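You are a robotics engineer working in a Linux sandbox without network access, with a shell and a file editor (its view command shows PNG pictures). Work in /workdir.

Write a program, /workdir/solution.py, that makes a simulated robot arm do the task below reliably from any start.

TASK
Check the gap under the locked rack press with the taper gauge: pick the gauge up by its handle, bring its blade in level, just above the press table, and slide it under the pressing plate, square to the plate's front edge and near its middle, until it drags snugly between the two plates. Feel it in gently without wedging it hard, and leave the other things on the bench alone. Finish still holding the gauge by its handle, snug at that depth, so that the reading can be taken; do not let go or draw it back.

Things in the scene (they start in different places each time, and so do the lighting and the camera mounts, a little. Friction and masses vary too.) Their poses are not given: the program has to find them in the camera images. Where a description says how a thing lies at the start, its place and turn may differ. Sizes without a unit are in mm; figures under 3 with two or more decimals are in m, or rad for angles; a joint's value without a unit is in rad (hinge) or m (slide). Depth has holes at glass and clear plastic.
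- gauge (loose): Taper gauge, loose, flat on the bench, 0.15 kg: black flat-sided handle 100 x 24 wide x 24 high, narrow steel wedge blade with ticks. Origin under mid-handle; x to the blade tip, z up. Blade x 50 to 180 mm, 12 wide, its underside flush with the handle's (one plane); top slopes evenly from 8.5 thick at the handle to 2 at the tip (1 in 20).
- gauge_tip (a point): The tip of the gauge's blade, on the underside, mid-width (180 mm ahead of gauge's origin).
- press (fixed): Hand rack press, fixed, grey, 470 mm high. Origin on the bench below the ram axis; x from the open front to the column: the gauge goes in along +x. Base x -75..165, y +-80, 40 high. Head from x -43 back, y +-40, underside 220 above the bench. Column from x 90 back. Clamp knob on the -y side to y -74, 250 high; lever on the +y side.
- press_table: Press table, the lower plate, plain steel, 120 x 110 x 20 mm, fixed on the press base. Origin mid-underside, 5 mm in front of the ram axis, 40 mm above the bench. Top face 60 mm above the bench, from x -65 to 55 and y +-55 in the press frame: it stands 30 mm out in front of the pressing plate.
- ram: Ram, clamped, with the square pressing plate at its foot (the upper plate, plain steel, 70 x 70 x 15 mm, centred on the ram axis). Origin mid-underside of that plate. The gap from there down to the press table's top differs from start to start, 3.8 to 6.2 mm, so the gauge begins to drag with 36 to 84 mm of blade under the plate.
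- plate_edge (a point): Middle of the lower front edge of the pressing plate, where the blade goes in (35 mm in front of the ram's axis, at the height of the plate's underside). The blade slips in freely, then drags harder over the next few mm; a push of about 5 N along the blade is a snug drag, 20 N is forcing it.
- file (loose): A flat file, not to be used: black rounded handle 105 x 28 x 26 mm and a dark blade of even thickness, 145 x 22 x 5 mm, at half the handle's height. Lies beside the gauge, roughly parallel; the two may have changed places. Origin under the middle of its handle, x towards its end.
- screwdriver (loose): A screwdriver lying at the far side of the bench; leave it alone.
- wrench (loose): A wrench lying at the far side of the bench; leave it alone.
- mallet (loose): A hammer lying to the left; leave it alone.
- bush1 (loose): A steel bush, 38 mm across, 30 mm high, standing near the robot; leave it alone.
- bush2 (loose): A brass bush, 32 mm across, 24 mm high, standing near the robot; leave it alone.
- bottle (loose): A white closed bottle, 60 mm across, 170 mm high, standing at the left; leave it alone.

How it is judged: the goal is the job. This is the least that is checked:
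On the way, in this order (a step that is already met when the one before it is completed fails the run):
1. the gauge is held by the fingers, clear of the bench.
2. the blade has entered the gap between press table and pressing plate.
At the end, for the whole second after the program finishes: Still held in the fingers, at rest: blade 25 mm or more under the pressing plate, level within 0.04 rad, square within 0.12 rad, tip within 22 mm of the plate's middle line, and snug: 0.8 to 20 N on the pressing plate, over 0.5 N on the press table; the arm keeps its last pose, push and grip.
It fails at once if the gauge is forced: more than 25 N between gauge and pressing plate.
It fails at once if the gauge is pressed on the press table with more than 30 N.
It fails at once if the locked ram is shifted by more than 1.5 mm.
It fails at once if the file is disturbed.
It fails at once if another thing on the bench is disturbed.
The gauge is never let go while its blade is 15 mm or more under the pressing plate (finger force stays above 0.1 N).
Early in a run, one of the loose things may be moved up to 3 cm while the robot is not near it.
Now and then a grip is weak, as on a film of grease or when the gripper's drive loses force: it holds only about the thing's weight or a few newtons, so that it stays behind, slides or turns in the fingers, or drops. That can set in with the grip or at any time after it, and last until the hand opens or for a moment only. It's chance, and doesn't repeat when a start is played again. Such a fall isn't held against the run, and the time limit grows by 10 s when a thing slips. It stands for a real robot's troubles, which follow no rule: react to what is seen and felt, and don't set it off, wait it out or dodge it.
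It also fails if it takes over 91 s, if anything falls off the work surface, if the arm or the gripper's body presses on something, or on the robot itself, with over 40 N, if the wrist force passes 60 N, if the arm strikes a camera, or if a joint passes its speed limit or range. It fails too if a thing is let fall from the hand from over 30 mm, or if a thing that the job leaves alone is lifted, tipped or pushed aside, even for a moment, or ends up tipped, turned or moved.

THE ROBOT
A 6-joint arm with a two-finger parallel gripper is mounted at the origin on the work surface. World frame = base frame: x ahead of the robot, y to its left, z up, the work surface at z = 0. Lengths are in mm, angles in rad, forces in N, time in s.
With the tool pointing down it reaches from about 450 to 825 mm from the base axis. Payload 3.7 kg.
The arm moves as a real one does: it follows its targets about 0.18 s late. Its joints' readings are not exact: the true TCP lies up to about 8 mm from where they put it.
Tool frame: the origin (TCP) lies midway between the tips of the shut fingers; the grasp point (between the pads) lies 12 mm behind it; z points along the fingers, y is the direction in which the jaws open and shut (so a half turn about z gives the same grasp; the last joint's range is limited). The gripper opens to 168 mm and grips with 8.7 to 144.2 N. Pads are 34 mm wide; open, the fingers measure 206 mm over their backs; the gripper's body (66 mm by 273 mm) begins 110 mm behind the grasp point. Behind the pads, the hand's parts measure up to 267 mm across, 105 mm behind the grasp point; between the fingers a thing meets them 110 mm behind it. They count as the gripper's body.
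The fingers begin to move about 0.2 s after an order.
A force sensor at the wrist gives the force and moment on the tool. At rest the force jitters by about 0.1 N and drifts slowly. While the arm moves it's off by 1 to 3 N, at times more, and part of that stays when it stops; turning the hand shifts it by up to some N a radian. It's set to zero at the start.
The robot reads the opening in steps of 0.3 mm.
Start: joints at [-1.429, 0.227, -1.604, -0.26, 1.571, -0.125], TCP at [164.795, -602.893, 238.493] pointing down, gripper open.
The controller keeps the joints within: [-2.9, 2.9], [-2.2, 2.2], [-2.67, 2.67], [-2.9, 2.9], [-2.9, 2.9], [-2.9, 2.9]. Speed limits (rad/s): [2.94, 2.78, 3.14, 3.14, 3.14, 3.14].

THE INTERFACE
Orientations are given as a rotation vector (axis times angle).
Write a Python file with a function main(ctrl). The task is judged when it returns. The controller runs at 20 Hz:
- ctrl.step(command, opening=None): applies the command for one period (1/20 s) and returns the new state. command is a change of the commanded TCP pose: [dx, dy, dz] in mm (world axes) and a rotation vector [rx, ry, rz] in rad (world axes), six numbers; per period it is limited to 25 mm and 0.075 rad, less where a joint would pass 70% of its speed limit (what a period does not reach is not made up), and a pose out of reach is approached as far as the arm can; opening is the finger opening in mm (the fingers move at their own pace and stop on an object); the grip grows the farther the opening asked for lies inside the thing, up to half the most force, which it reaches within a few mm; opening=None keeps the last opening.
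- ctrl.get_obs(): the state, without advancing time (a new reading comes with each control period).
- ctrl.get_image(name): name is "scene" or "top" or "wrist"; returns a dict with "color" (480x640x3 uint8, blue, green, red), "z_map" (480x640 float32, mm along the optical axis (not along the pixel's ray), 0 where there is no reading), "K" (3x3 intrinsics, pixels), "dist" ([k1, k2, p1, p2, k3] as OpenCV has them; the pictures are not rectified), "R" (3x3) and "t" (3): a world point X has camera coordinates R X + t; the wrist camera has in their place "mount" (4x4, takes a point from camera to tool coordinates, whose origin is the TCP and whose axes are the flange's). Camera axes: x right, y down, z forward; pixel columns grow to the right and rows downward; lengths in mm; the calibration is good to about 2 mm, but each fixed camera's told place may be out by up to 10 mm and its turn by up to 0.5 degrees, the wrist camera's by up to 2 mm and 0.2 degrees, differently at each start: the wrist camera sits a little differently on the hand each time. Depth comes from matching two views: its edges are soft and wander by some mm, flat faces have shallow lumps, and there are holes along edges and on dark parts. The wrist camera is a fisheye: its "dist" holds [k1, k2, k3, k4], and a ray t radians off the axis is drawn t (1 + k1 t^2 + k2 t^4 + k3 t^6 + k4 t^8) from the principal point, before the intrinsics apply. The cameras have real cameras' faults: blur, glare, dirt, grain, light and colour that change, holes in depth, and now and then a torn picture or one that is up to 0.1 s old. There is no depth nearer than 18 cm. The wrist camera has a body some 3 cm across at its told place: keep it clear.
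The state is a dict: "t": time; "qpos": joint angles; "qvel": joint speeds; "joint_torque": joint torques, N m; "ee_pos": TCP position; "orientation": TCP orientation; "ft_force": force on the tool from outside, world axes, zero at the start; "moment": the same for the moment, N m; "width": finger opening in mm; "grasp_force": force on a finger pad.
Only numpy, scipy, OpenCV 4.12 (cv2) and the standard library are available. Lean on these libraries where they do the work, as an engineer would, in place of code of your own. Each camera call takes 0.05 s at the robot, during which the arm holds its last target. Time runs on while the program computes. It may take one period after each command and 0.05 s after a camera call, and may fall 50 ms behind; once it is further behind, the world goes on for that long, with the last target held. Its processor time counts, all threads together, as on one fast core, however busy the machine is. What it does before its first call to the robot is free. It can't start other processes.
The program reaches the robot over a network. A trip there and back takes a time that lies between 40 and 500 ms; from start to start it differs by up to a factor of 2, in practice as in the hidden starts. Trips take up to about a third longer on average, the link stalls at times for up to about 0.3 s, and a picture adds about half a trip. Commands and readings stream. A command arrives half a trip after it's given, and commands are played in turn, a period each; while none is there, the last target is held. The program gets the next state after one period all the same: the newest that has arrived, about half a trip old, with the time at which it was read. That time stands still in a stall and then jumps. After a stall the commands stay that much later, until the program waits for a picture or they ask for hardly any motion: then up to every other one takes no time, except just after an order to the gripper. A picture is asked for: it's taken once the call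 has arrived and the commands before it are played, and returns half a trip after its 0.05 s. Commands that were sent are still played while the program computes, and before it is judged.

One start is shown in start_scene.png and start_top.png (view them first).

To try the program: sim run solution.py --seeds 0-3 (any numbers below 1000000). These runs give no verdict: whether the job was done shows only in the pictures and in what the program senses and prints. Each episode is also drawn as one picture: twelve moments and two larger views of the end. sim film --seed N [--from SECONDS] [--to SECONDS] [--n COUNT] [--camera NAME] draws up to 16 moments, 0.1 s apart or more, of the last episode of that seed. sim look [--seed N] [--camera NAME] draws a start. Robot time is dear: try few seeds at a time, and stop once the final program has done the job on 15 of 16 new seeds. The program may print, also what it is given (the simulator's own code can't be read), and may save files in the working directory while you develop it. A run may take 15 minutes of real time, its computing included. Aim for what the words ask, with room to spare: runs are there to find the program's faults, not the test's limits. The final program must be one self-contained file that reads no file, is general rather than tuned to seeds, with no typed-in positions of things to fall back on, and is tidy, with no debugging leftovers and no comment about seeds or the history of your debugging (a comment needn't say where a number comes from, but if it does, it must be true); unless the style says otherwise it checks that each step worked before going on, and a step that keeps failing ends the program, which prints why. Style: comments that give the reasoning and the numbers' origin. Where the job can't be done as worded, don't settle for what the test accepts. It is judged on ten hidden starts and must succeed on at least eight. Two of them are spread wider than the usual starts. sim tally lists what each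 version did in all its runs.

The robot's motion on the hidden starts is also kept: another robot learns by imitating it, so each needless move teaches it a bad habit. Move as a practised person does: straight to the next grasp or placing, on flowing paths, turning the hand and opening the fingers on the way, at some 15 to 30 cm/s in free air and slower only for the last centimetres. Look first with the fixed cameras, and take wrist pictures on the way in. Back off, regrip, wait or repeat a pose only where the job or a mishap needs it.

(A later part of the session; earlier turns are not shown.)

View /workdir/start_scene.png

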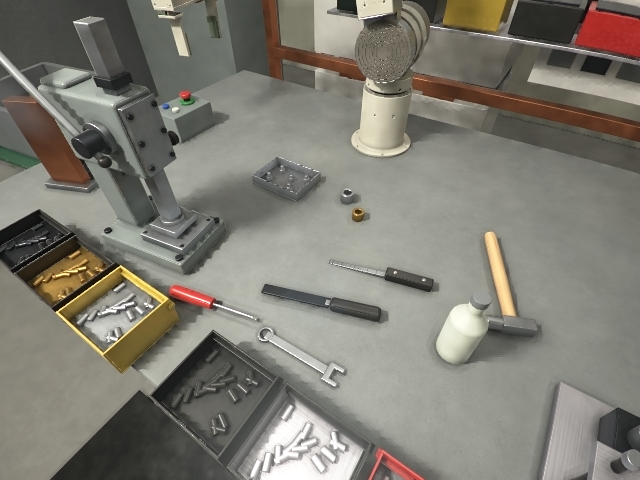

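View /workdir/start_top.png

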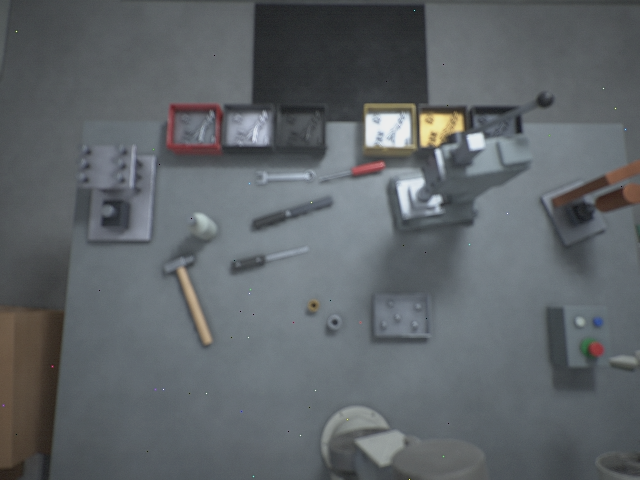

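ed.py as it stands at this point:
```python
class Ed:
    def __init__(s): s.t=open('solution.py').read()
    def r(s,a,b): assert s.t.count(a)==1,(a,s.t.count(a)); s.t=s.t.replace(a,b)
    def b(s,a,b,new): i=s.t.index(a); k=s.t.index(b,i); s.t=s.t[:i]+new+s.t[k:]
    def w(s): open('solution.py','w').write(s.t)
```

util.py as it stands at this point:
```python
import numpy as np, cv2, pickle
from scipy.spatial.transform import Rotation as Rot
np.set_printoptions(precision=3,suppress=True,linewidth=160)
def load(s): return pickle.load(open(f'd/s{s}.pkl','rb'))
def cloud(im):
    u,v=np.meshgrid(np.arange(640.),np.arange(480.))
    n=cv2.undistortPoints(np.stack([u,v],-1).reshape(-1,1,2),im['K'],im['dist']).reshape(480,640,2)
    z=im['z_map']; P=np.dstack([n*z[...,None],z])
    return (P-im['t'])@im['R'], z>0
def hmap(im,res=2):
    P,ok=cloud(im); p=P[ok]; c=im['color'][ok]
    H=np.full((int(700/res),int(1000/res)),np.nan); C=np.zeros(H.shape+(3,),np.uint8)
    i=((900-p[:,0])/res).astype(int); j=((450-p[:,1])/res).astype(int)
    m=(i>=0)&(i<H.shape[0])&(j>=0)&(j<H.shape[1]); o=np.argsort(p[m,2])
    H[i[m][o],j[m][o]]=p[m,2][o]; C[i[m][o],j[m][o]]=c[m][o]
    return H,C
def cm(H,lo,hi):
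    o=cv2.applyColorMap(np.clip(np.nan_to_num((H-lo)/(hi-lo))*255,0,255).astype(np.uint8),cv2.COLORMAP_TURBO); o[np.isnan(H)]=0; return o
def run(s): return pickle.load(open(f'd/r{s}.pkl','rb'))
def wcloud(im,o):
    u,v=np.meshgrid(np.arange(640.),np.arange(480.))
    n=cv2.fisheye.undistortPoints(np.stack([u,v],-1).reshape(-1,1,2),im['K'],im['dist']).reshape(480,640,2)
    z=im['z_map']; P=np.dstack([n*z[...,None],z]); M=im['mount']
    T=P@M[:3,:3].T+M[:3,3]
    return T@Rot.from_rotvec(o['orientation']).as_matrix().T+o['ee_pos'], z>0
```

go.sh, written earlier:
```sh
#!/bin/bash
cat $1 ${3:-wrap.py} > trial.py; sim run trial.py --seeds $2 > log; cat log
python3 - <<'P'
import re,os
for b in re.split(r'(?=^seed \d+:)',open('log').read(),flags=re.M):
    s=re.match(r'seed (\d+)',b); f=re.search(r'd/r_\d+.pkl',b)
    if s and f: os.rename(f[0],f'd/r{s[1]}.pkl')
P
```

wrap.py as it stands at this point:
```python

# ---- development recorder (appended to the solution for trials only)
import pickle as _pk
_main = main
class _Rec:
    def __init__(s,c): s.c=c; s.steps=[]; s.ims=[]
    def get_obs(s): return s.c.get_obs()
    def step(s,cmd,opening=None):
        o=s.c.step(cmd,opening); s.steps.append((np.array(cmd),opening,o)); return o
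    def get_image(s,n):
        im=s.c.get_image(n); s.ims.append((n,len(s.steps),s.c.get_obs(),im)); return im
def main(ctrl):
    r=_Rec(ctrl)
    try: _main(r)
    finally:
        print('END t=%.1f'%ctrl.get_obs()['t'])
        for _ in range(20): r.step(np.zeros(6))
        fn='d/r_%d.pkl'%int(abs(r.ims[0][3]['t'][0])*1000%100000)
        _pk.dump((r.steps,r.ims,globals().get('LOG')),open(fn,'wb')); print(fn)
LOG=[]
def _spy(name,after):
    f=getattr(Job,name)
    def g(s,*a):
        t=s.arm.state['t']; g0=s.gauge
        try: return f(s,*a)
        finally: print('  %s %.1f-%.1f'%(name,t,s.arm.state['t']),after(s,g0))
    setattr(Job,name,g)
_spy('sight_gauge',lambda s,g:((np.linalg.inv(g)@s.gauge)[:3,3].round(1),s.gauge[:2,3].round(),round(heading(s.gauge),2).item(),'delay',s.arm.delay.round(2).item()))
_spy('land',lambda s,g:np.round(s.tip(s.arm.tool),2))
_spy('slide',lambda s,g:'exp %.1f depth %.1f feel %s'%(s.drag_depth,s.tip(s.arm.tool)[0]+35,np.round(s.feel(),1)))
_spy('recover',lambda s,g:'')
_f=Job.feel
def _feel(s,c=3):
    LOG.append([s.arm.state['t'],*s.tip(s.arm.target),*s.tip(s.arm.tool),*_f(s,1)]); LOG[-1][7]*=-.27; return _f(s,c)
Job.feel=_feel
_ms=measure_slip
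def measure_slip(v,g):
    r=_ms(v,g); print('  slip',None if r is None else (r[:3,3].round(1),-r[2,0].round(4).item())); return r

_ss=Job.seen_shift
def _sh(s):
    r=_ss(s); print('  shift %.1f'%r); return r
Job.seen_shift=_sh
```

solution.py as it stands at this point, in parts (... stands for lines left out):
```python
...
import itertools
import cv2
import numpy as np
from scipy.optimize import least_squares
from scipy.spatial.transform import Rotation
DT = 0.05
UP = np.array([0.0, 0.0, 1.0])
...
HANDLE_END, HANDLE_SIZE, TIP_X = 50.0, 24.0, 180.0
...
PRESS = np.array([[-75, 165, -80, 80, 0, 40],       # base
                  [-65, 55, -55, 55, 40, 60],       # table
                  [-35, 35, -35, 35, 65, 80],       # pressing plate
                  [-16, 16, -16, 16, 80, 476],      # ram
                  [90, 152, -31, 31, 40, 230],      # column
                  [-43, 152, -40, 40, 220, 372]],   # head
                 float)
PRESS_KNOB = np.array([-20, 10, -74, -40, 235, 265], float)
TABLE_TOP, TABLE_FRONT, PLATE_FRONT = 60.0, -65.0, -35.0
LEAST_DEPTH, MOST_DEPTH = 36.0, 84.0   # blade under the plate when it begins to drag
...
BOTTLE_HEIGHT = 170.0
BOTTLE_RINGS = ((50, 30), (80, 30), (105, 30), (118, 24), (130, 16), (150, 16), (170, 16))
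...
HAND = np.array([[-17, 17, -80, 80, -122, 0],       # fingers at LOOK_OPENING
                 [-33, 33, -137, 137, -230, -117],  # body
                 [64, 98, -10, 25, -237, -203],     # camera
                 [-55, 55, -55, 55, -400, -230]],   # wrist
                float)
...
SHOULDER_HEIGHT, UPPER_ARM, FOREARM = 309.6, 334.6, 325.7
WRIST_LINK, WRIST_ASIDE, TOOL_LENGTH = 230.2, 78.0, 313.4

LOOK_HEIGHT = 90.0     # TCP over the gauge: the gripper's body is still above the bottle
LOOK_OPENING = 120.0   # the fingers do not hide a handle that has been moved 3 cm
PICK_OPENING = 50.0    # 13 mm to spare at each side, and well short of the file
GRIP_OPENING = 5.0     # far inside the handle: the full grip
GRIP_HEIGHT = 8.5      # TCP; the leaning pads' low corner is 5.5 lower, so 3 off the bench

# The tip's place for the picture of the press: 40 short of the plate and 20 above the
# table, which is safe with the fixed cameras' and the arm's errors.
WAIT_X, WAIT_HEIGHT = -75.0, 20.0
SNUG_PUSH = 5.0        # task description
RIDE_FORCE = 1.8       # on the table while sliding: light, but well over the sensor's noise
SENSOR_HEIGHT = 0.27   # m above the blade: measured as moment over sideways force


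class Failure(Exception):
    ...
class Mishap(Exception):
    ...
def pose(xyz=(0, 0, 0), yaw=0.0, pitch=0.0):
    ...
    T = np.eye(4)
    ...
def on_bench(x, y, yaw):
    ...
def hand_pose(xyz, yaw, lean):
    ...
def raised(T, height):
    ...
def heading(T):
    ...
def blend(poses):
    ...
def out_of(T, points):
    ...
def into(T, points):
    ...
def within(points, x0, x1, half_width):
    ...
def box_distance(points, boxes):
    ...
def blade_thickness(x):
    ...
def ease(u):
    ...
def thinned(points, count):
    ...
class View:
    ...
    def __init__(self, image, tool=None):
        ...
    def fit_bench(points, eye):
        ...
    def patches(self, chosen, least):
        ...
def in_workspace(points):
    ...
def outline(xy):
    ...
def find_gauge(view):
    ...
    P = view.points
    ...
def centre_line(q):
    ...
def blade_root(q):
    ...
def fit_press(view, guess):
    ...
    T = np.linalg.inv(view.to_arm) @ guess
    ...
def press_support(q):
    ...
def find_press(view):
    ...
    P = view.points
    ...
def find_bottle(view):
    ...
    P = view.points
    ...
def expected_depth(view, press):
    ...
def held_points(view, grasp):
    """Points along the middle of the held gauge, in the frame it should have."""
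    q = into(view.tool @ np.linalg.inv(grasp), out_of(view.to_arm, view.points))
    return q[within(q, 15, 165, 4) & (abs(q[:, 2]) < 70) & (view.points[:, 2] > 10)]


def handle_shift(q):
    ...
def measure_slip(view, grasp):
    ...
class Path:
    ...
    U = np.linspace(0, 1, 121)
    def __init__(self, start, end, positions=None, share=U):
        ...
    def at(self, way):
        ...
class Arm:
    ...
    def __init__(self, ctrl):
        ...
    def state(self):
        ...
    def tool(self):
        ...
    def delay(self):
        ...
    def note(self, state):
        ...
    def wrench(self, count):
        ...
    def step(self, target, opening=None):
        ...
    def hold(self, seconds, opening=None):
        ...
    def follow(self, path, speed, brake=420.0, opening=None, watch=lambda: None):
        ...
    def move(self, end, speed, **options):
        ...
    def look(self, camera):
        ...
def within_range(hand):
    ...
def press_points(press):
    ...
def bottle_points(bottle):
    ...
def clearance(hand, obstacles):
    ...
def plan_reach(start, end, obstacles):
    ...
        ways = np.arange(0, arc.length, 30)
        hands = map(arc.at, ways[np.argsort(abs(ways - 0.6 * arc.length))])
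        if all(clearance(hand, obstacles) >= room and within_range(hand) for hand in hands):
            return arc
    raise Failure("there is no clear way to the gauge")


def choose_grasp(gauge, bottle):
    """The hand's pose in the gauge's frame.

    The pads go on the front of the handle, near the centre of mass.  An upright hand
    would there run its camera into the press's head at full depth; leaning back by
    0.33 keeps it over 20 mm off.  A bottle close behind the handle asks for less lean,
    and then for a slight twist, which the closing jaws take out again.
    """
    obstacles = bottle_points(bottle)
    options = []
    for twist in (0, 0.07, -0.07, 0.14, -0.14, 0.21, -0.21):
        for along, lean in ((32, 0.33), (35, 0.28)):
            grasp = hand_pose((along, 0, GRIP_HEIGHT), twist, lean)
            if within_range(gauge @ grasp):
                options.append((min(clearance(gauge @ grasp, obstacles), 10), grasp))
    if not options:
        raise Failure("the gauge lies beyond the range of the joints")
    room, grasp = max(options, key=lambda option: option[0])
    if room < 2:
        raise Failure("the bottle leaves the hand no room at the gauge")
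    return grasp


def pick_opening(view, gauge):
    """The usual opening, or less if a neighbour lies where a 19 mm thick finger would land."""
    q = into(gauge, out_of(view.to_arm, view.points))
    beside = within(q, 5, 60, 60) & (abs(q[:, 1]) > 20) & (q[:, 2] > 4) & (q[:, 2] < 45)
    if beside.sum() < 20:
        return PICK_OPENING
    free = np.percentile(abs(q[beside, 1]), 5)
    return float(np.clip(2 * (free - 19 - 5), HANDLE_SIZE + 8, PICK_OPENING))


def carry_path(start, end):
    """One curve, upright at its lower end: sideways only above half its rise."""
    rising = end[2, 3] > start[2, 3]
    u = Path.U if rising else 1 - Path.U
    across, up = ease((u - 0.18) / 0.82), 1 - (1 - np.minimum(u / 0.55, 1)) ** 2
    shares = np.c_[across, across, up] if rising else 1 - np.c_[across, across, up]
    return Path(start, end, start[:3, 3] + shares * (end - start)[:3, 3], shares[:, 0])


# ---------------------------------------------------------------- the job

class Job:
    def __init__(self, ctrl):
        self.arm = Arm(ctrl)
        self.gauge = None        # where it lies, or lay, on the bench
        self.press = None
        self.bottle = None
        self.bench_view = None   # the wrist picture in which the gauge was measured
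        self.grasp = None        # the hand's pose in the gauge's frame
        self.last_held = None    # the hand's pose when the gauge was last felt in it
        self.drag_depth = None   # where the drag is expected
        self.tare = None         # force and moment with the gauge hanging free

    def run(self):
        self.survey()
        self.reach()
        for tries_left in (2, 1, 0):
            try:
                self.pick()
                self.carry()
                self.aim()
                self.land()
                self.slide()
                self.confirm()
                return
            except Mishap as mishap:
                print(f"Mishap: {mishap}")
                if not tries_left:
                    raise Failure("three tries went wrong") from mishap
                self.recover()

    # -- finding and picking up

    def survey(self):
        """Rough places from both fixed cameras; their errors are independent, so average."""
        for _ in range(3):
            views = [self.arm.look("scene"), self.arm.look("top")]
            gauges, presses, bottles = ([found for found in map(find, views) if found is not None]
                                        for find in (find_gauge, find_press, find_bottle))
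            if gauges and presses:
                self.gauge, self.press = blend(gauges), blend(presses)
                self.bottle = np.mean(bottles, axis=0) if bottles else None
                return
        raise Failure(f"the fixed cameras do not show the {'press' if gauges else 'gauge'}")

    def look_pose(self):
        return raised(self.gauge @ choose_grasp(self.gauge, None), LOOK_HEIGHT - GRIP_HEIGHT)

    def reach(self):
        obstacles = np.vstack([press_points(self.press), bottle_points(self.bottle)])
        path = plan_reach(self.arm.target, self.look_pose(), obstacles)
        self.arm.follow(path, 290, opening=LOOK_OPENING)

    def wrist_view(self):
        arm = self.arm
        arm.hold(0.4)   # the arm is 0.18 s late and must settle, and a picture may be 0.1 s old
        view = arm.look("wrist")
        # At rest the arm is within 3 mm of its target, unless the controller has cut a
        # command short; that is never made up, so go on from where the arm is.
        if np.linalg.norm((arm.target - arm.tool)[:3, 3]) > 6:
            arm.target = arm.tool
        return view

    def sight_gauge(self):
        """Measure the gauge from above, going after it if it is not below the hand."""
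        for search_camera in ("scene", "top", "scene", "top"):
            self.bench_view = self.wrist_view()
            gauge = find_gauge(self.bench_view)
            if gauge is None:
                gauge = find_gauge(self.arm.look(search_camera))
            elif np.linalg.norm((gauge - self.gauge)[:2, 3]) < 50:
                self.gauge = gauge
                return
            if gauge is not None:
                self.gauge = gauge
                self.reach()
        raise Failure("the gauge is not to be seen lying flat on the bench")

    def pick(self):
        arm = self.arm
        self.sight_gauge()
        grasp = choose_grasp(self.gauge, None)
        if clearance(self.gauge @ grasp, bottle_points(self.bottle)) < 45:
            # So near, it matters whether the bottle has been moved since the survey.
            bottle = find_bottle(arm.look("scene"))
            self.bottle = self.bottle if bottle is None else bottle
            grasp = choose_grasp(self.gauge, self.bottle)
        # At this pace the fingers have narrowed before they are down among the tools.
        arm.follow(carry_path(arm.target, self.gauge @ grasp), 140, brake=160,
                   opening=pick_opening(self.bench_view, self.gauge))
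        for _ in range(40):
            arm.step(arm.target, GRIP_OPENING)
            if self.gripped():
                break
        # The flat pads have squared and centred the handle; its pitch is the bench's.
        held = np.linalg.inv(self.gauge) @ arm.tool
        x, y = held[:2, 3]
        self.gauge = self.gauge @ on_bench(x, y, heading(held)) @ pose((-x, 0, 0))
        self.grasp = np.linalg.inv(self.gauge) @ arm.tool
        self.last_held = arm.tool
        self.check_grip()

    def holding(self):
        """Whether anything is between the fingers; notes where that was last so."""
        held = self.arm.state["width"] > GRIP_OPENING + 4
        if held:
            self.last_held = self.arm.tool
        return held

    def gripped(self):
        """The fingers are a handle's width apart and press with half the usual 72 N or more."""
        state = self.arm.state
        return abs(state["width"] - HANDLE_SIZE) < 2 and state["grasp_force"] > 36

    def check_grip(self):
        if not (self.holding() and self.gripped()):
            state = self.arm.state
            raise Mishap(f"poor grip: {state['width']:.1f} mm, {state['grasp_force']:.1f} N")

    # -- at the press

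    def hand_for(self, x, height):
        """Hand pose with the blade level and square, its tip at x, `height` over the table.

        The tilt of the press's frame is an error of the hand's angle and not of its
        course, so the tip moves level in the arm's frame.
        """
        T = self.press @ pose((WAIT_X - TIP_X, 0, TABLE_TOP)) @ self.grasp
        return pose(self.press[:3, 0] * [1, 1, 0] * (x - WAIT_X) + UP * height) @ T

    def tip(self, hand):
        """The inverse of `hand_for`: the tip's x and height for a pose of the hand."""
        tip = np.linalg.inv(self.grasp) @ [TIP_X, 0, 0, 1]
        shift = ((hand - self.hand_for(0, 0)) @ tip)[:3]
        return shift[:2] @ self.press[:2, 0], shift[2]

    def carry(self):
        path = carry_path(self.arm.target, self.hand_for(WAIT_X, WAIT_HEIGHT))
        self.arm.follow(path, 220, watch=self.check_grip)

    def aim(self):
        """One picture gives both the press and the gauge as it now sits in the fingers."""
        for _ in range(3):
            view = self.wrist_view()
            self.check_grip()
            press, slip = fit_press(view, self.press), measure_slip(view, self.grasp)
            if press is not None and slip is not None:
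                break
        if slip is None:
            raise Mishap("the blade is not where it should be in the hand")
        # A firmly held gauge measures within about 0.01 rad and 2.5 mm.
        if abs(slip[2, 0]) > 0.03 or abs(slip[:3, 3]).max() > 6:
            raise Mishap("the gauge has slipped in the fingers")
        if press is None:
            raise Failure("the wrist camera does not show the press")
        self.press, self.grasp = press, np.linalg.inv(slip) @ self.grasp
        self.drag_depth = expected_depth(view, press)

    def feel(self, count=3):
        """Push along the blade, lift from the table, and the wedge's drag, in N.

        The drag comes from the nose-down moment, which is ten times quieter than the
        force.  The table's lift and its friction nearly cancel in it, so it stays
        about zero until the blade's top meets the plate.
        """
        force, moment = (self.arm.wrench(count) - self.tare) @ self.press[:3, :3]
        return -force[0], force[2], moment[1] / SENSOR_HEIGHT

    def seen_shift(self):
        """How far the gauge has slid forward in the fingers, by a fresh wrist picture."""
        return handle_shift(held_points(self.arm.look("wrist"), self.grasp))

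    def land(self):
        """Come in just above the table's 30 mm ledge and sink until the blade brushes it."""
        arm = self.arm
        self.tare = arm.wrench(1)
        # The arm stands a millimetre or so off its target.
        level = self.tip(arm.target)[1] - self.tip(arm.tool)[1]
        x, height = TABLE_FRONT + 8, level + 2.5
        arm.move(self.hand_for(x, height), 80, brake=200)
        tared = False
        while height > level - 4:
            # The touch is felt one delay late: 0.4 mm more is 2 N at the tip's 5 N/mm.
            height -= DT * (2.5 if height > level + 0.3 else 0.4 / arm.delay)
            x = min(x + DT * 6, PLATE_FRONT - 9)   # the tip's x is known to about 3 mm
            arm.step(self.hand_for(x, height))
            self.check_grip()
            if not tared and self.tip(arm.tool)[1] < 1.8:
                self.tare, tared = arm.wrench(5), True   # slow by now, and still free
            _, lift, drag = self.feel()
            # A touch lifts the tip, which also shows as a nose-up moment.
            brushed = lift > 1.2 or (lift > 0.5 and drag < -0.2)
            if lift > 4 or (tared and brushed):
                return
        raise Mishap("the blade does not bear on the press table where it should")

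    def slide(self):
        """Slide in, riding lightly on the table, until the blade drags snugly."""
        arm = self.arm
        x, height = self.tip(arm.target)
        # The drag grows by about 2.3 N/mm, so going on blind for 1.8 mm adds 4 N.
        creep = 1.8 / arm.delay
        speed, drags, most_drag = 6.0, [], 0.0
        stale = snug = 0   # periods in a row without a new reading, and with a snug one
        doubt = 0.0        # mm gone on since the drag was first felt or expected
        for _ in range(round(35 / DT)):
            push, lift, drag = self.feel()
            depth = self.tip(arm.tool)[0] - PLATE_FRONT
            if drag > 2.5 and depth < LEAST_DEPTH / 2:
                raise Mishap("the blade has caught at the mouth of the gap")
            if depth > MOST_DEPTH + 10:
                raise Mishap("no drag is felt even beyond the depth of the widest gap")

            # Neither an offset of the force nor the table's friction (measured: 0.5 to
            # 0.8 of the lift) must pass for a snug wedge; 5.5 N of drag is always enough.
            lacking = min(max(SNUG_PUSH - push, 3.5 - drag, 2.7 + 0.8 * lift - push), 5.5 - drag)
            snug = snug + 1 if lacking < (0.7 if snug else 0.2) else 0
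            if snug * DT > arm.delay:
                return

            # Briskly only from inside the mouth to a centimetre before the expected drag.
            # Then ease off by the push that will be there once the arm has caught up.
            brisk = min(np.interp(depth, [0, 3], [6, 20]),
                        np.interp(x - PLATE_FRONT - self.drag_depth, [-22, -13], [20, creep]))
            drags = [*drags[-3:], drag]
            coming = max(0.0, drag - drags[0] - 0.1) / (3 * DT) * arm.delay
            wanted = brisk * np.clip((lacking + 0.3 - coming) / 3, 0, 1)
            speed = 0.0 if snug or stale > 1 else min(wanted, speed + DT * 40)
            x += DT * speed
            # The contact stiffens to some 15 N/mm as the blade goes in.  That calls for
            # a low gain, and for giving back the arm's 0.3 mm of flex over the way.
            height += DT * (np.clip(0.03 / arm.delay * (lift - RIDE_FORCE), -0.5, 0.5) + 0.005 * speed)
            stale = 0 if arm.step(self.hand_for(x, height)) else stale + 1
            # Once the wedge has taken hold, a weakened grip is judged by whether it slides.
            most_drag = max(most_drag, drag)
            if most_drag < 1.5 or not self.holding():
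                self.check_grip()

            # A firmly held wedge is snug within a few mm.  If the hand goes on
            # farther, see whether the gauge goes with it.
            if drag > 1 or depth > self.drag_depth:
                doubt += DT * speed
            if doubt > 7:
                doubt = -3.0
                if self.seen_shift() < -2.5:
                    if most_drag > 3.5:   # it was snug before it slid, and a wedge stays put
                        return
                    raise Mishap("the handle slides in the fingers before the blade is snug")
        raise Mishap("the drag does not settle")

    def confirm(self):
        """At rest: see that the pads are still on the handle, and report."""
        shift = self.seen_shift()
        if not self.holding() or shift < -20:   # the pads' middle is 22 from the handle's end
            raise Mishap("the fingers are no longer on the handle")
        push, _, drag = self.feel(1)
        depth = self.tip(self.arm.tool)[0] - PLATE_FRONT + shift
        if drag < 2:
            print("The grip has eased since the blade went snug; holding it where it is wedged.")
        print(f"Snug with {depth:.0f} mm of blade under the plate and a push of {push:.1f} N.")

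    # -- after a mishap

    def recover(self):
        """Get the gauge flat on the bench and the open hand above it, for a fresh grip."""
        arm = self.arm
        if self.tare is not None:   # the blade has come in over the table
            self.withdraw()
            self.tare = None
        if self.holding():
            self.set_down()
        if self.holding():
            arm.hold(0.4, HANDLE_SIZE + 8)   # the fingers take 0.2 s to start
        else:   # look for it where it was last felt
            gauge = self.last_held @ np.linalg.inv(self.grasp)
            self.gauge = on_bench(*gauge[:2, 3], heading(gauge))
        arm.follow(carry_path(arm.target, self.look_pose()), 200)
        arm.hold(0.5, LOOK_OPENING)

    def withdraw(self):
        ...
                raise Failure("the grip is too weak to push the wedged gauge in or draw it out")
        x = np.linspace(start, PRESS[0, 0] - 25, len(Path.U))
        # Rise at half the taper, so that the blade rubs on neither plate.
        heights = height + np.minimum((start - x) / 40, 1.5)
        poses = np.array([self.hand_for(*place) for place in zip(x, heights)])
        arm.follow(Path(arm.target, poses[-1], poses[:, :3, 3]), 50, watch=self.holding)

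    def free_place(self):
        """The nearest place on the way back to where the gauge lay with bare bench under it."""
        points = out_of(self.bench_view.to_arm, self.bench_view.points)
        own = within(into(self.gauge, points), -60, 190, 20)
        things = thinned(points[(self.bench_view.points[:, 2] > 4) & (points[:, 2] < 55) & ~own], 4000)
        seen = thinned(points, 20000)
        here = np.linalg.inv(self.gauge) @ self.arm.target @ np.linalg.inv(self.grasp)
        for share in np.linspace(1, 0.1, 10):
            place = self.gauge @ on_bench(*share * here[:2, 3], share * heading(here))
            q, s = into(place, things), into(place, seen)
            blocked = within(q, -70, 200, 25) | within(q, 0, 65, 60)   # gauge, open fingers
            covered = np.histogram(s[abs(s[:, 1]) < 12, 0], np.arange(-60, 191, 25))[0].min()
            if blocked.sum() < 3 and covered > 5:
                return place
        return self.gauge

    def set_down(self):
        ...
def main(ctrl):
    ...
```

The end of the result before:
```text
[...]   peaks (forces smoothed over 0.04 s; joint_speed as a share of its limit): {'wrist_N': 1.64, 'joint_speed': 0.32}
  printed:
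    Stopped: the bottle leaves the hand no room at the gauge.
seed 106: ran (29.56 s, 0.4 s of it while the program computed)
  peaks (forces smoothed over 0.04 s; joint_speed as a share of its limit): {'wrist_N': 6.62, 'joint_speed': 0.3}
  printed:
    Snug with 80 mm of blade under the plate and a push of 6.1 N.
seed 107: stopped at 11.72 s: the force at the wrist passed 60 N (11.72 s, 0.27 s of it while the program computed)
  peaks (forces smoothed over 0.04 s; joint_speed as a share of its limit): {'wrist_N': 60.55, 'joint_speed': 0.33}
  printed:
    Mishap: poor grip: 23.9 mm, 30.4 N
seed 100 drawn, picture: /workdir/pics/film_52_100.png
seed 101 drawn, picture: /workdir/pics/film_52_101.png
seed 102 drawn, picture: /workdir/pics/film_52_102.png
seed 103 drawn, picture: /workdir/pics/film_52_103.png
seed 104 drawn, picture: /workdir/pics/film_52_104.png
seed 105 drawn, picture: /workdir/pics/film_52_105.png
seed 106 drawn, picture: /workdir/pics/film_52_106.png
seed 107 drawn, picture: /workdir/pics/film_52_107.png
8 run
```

```bash
cd /workdir; sim film --seed 107 --from 7.6 --to 11.72 --n 16 --camera wrist;  sim film --seed 107 --from 8.2 --to 11.72 --n 12 --camera scene; sim film --seed 101 --from 8 --to 22 --n 16 --camera scene; ls -t pics | head -3; cp pics/$(ls -t pics | sed -n 1p) a.png; cp pics/$(ls -t pics | sed -n 2p) b.png; cp pics/$(ls -t pics | sed -n 3p) c.png
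```

View /workdir/c.png

View /workdir/b.png

View /workdir/a.png

View /workdir/pics/film_52_105.png

```text
picture: /workdir/pics/part_0_107.png
picture: /workdir/pics/part_1_107.png
picture: /workdir/pics/part_2_101.png
part_2_101.png
part_1_107.png
part_0_107.png
```

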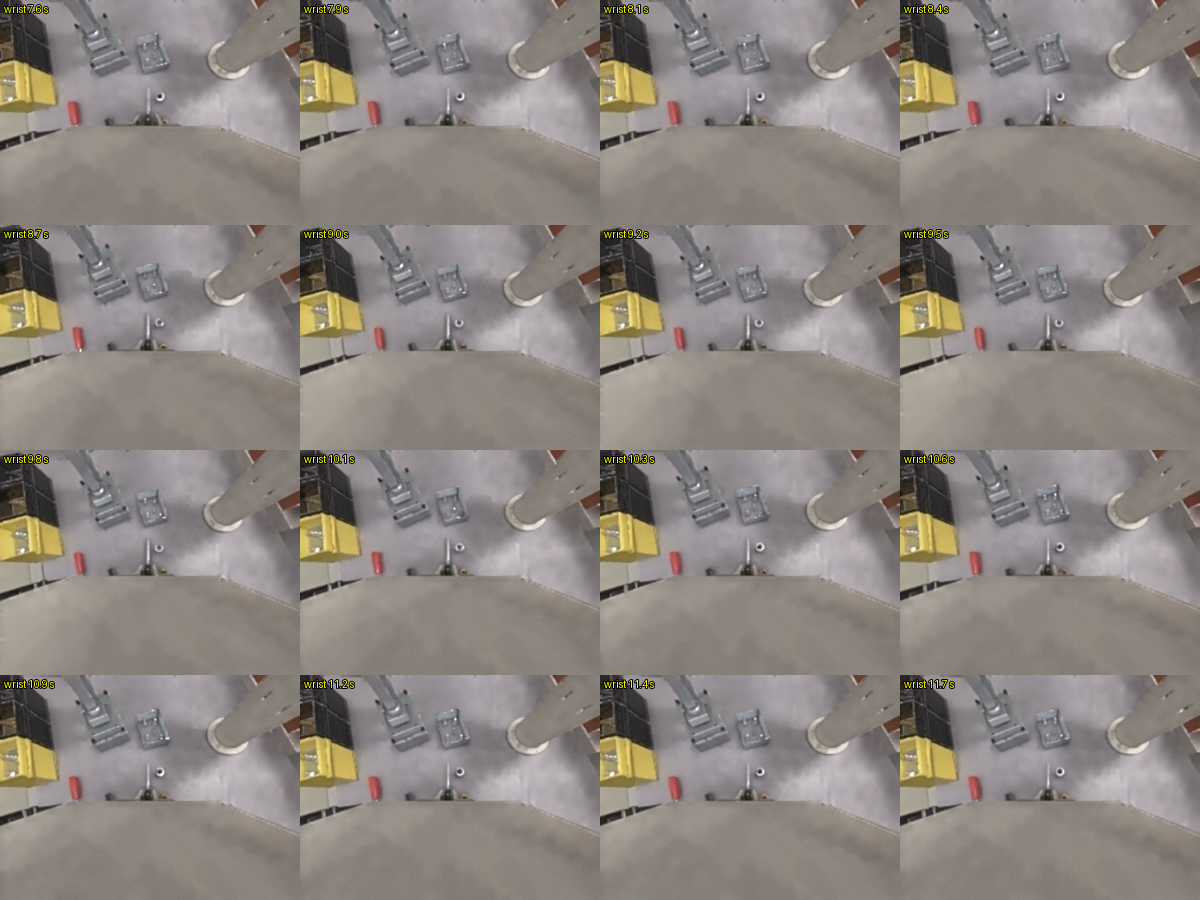

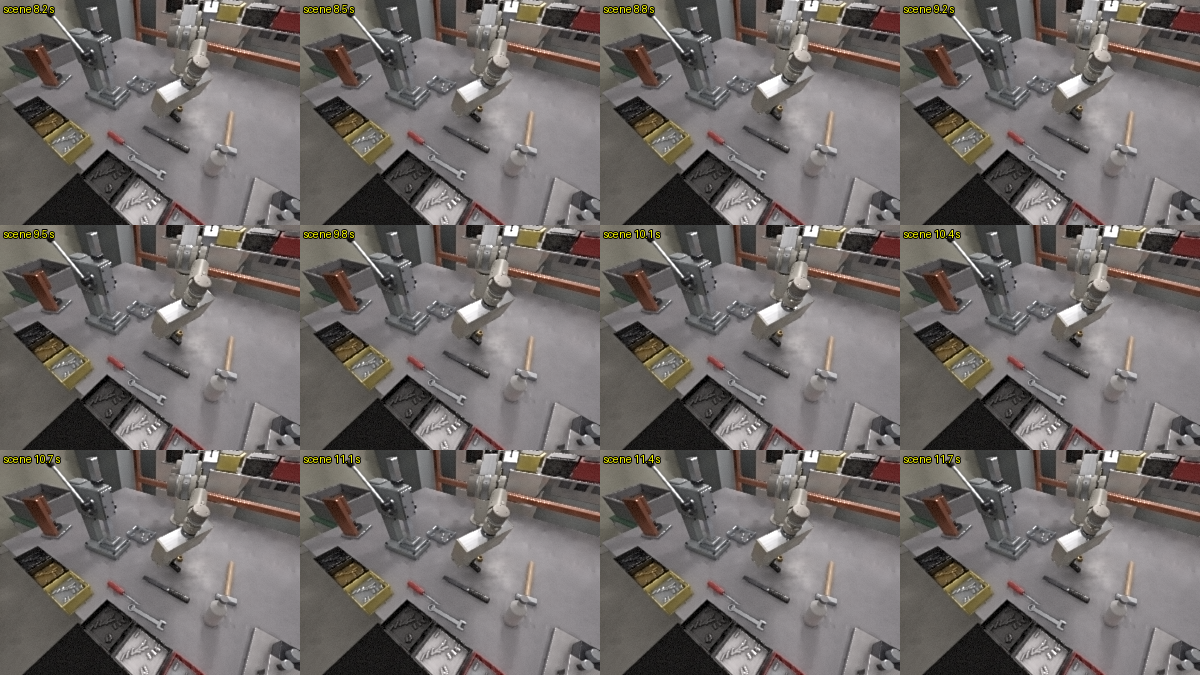

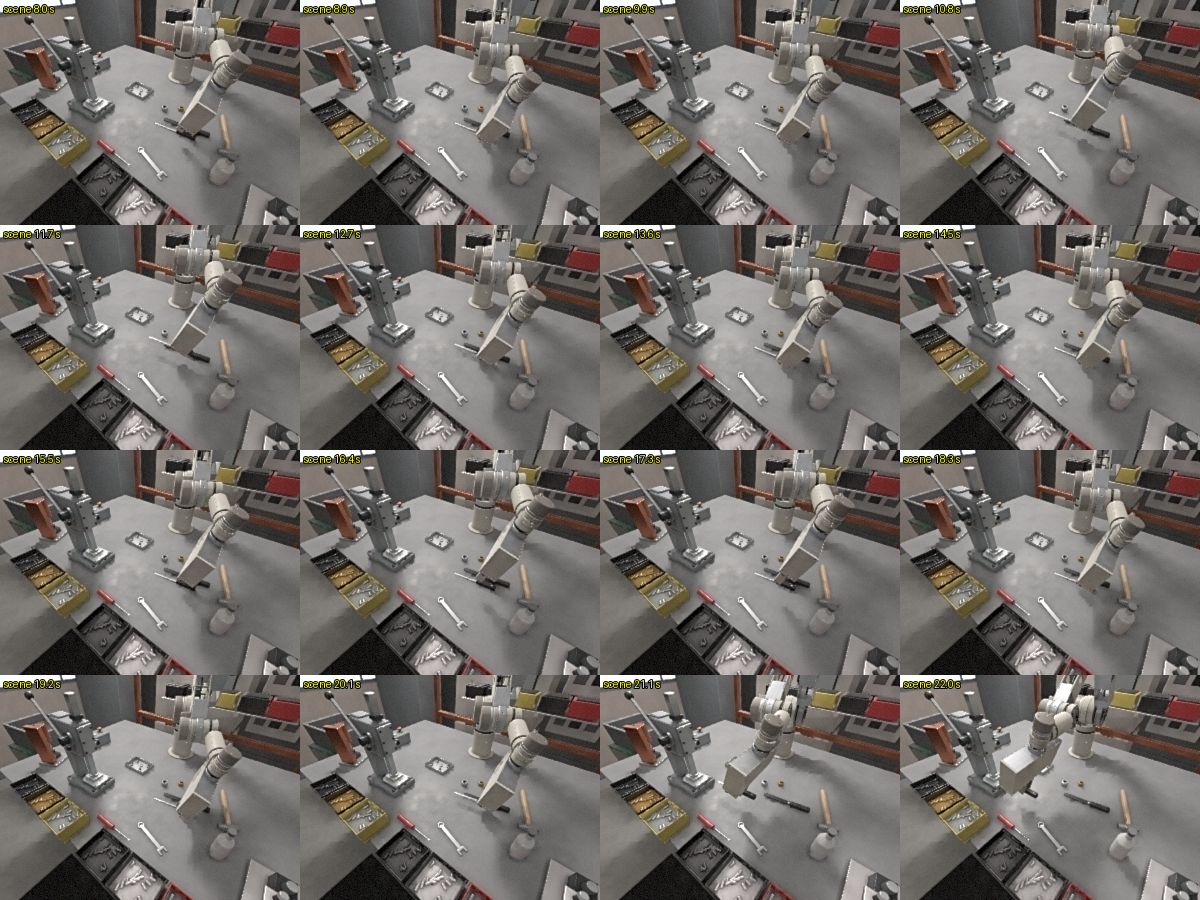

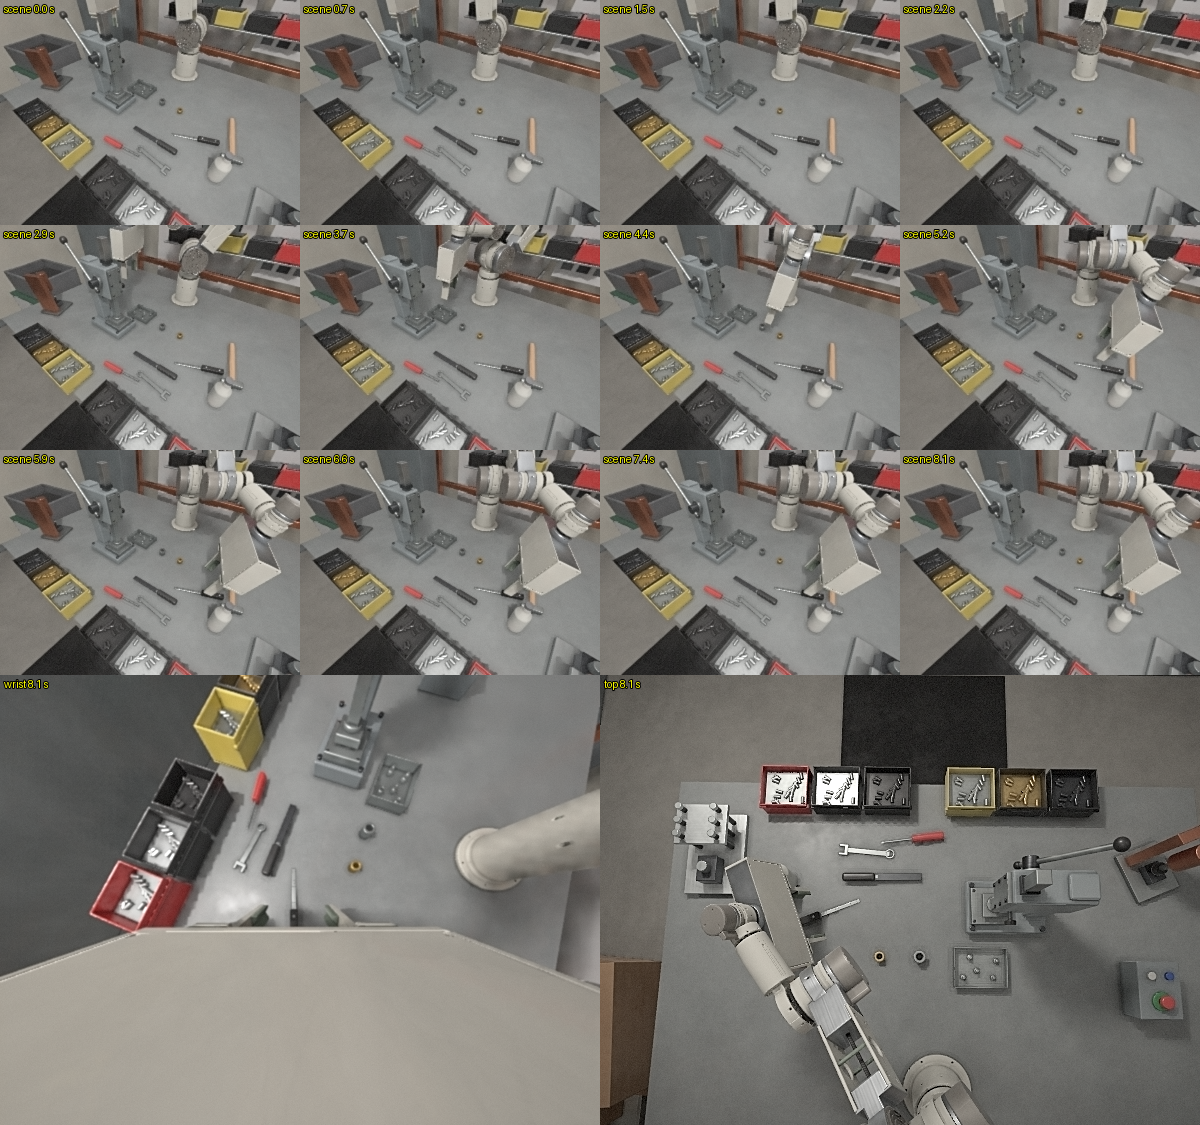

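```bash
cd /workdir; python3 - <<'E'
from ed import Ed
e=Ed()
e.b("def choose_grasp(","def pick_opening",'''def choose_grasp(gauge, bottle=None, margin=0.0):
    """The hand's pose in the gauge's frame: the first that keeps `margin` from the bottle.

    The pads go on the front of the handle, near the centre of mass.  An upright hand
    would there run its camera into the press's head at full depth; leaning back by
    0.33 keeps it over 20 mm off.  Leans below LEAST_LEAN only serve to fetch the gauge
    from beside the bottle.  Where the last joint is at its end, the hand is left
    slightly twisted, and the closing jaws turn the gauge to suit.
    """
    options = []
    for along, lean in ((32, 0.33), (35, LEAST_LEAN), (35, 0.12), (35, 0.0), (35, -0.15)):
        grasps = (hand_pose((along, 0, GRIP_HEIGHT), twist, lean)
                  for twist in (0, 0.07, -0.07, 0.14, -0.14, 0.21, -0.21))
        grasp = next((g for g in grasps if within_range(gauge @ g)), None)
        if grasp is not None:
            options.append((min(clearance(gauge @ grasp, bottle_points(bottle)), margin), grasp))
    if not options:
        raise Failure("the gauge lies beyond the range of the joints")
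    room, grasp = max(options, key=lambda option: option[0])
    if room < margin / 3:
        raise Failure("the bottle leaves the hand no room at the gauge")
    return grasp


''')
e.r("\n\n# The tip's place for the picture","\nLEAST_LEAN = 0.28      # of the hand, away from the press: the camera still clears its head\n\n# The tip's place for the picture")
e.r("choose_grasp(self.gauge, None), LOOK","choose_grasp(self.gauge), LOOK")
e.b("    def pick(self):","        # At this pace the fingers",'''    def bottle_room(self, gauge):
        """Room between the bottle and a hand that takes this gauge in the usual way."""
        return clearance(gauge @ choose_grasp(gauge), bottle_points(self.bottle))

    def plan_grasp(self):
        # Farther off, the bottle is clear even with the cameras' error and a move of 3 cm.
        if self.bottle_room(self.gauge) > 55:
            return choose_grasp(self.gauge)
        view = self.arm.look("scene")
        bottle, gauge = find_bottle(view), find_gauge(view)
        if bottle is None or gauge is None:
            self.bottle = self.bottle if bottle is None else bottle
            return choose_grasp(self.gauge, self.bottle, margin=25)
        # With the gauge in the same picture, the camera's and the arm's errors cancel.
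        self.bottle = bottle + (self.gauge - gauge)[:2, 3]
        return choose_grasp(self.gauge, self.bottle, margin=12)

    def too_upright(self):
        return np.arcsin(self.grasp[0, 2]) < LEAST_LEAN - 0.03

    def pick(self):
        """Take the gauge in a grip that suits the press, first moving it off the bottle if need be."""
        self.grip()
        if not self.too_upright():
            return
        print("The bottle is in the way: moving the gauge to a free place to grip it afresh.")
        place = self.free_place(self.press @ pose((WAIT_X - TIP_X, 0, 0)))
        path = carry_path(self.arm.target, raised(place @ self.grasp, 70))
        self.arm.follow(path, 220, watch=self.check_grip)
        self.let_go()
        self.grip()
        if self.too_upright():
            raise Failure("there is no free place for the gauge away from the bottle")

    def grip(self):
        arm = self.arm
        self.sight_gauge()
        grasp = self.plan_grasp()
''')
e.r("                self.recover()","                self.let_go()"); e.r("def recover(self)","def let_go(self)"); e.r("# -- after a mishap","# -- making ready for a fresh grip")
e.b("    def free_place(self)","def main(",'''    def free_place(self, wish):
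        """A place for the gauge on bare bench, clear of the bottle and near to `wish`.

        Tried in turn: the way from there back to where the gauge lay, that place
        itself, and places straight ahead of it.
        """
        points = out_of(self.bench_view.to_arm, self.bench_view.points)
        heights = self.bench_view.points[:, 2]
        own = within(into(self.gauge, points), -60, 190, 20)
        things, seen = thinned(points[(heights > 4) & (heights < 60) & ~own], 4000), thinned(points, 20000)

        def bare(place):
            q, s = into(place, things), into(place, seen)
            blocked = within(q, -70, 200, 25) | within(q, 0, 65, 60)   # gauge, open fingers
            sampled = np.histogram(s[abs(s[:, 1]) < 12, 0], np.arange(-60, 191, 25))[0]
            return blocked.sum() < 3 and sampled.min() > 5

        way = np.linalg.inv(self.gauge) @ wish
        back = [self.gauge @ on_bench(*share * way[:2, 3], share * heading(way))
                for share in np.linspace(1, 0.1, 10)]
        ahead = [self.gauge @ on_bench(x, y, 0) for x in (150, 110, 70, 40) for y in (0, 25, -25, 50, -50)]
        for place in [*back, self.gauge, *ahead]:
            if (place is self.gauge or bare(place)) and self.bottle_room(place) > 25:
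                return place
        return self.gauge

    def set_down(self):
        """Lower the gauge to just above the bench, which turns a drooping blade level.

        The handle is not pressed down by feel: should the grip have firmed up again,
        that contact is too stiff to be felt in time over the link.
        """
        arm = self.arm
        slip = measure_slip(self.wrist_view(), self.grasp)
        if not self.holding():
            return
        # The handle may have sunk in the fingers, at most by the 20 mm that they overlap it.
        underside = np.array([[self.grasp[0, 3], 0, 0], [-HANDLE_END, 0, 0]])
        sunk = 20 if slip is None else np.clip(-out_of(slip, underside)[:, 2].min(), 0, 20)
        here = arm.target @ np.linalg.inv(self.grasp)
        if (here - self.gauge)[2, 3] > 45:   # any lower, and it is still over its old place
            self.gauge = self.free_place(here)
        end = raised(self.gauge @ self.grasp, sunk + 3)
        if arm.target[2, 3] > end[2, 3]:
            arm.follow(carry_path(arm.target, end), 120, brake=80, watch=self.holding)


''')
e.r("(view.points[:, 2] > 10)]\n\n\ndef handle_shift","(view.points[:, 2] > 3)]\n\n\ndef handle_shift")
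e.r("""        things, seen = thinned(points[(heights > 4) & (heights < 60) & ~own], 4000), thinned(points, 20000)
""","""        things = thinned(points[(heights > 4) & (heights < 60) & ~own], 4000)
        seen = thinned(points, 20000)
""")
e.r("""on_bench(x, y, 0) for x in (150,""","""on_bench(x, y, 0)
                 for x in (150,""")
e.r("arm.hold(0.4, HANDLE_SIZE + 8)   # the fingers take 0.2 s to start","arm.hold(0.5, HANDLE_SIZE + 8)   # the fingers take 0.2 s to start")
e.w()
s=open('wrap.py').read().replace("_spy('recover',lambda s,g:'')","_spy('let_go',lambda s,g:'')\n_spy('plan_grasp',lambda s,g:(None if s.bottle is None else into(s.gauge,np.r_[s.bottle,0]).round(),round(float(min(999,s.bottle_room(s.gauge))))))");open('wrap.py','w').write(s)
E
./go.sh solution.py 105; python3 - <<'E'
from util import *
from solution import *
for s in (105,8,13):
    for n,k,o,im in run(s)[1]:
        if n!='wrist':
            V=View(im); g=find_gauge(V); b=find_bottle(V); print(s,n,k,b,None if g is None else (g[:2,3],into(g,np.r_[b,0])))
E
(cat wrap.py; sed -n '/^# fault injection/,$p' wrapf.py | sed 's/(150 if m/(3 if m/'; echo "MODE='carry'") > w2.py; cp pics/$(ls -t pics | head -1) a.png; ./go.sh solution.py 107 w2.py
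```

View /workdir/a.png

```text
seed 105: ran (9.19 s, 0.4 s of it while the program computed)
  peaks (forces smoothed over 0.04 s; joint_speed as a share of its limit): {'wrist_N': 1.64, 'joint_speed': 0.32}
  printed:
      sight_gauge 5.2-6.1 (array([-11.5,   8.4,  -6.4]), array([486., 405.]), -1.19, 'delay', 0.45)
      plan_grasp 6.1-6.5 (array([ -8., 145.,   9.]), -11)
    Stopped: the bottle leaves the hand no room at the gauge.
    END t=6.6
    d/r_67286.pkl
seed 105 drawn, picture: /workdir/pics/film_53_105.png
1 run
105 scene 0 [617.648 466.672] (array([481.457, 384.438]), array([-26.349, 156.896,   0.   ]))
105 top 0 [625.808 472.94 ] (array([484.162, 397.884]), array([-20.55, 158.98,   0.  ]))
105 scene 92 [617.882 466.291] None
8 scene 0 [595.174 502.276] (array([553.153, 396.339]), array([-113.471,   10.624,    0.   ]))
8 top 0 [589.536 497.463] (array([546.81 , 389.844]), array([-115.157,   12.094,    0.   ]))
8 scene 101 [595.162 500.634] None
13 scene 0 [618.977 475.122] (array([484.995, 348.883]), array([-81.063, 165.276,   0.   ]))
13 top 0 [621.359 475.078] (array([490.162, 349.131]), array([-87.728, 159.308,   0.   ]))
13 scene 86 [617.841 475.141] None
seed 107: ran (32.21 s, 0.3 s of it while the program computed)
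  peaks (forces smoothed over 0.04 s; joint_speed as a share of its limit): {'wrist_N': 9.01, 'joint_speed': 0.33}
  printed:
      sight_gauge 4.8-5.6 (array([ 35.1, -13.8,  -7.1]), array([465., 183.]), -1.87, 'delay', 0.58)
      plan_grasp 5.6-5.6 (array([-314.,   83.,   10.]), 203)
    Mishap: poor grip: 23.6 mm, 20.0 N
      slip (array([-3.4,  0. ,  1.1]), 0.0014)
      let_go 8.4-11.7 
      sight_gauge 11.7-12.6 (array([-4.3,  0.3,  0.7]), array([467., 187.]), -1.87, 'delay', 0.58)
      plan_grasp 12.6-12.6 (array([-310.,   84.,    9.]), 199)
      slip (array([0.2, 0. , 0.3]), -0.001)
      land 17.0-19.3 [-50.81   0.23]
      slide 19.3-29.1 exp 60.1 depth 57.1 feel [6.9 4.9 4.6]
      shift 0.0
    Snug with 57 mm of blade under the plate and a push of 6.9 N.
    END t=29.6
    d/r_62957.pkl
seed 107 drawn, picture: /workdir/pics/film_54_107.png
1 run
```

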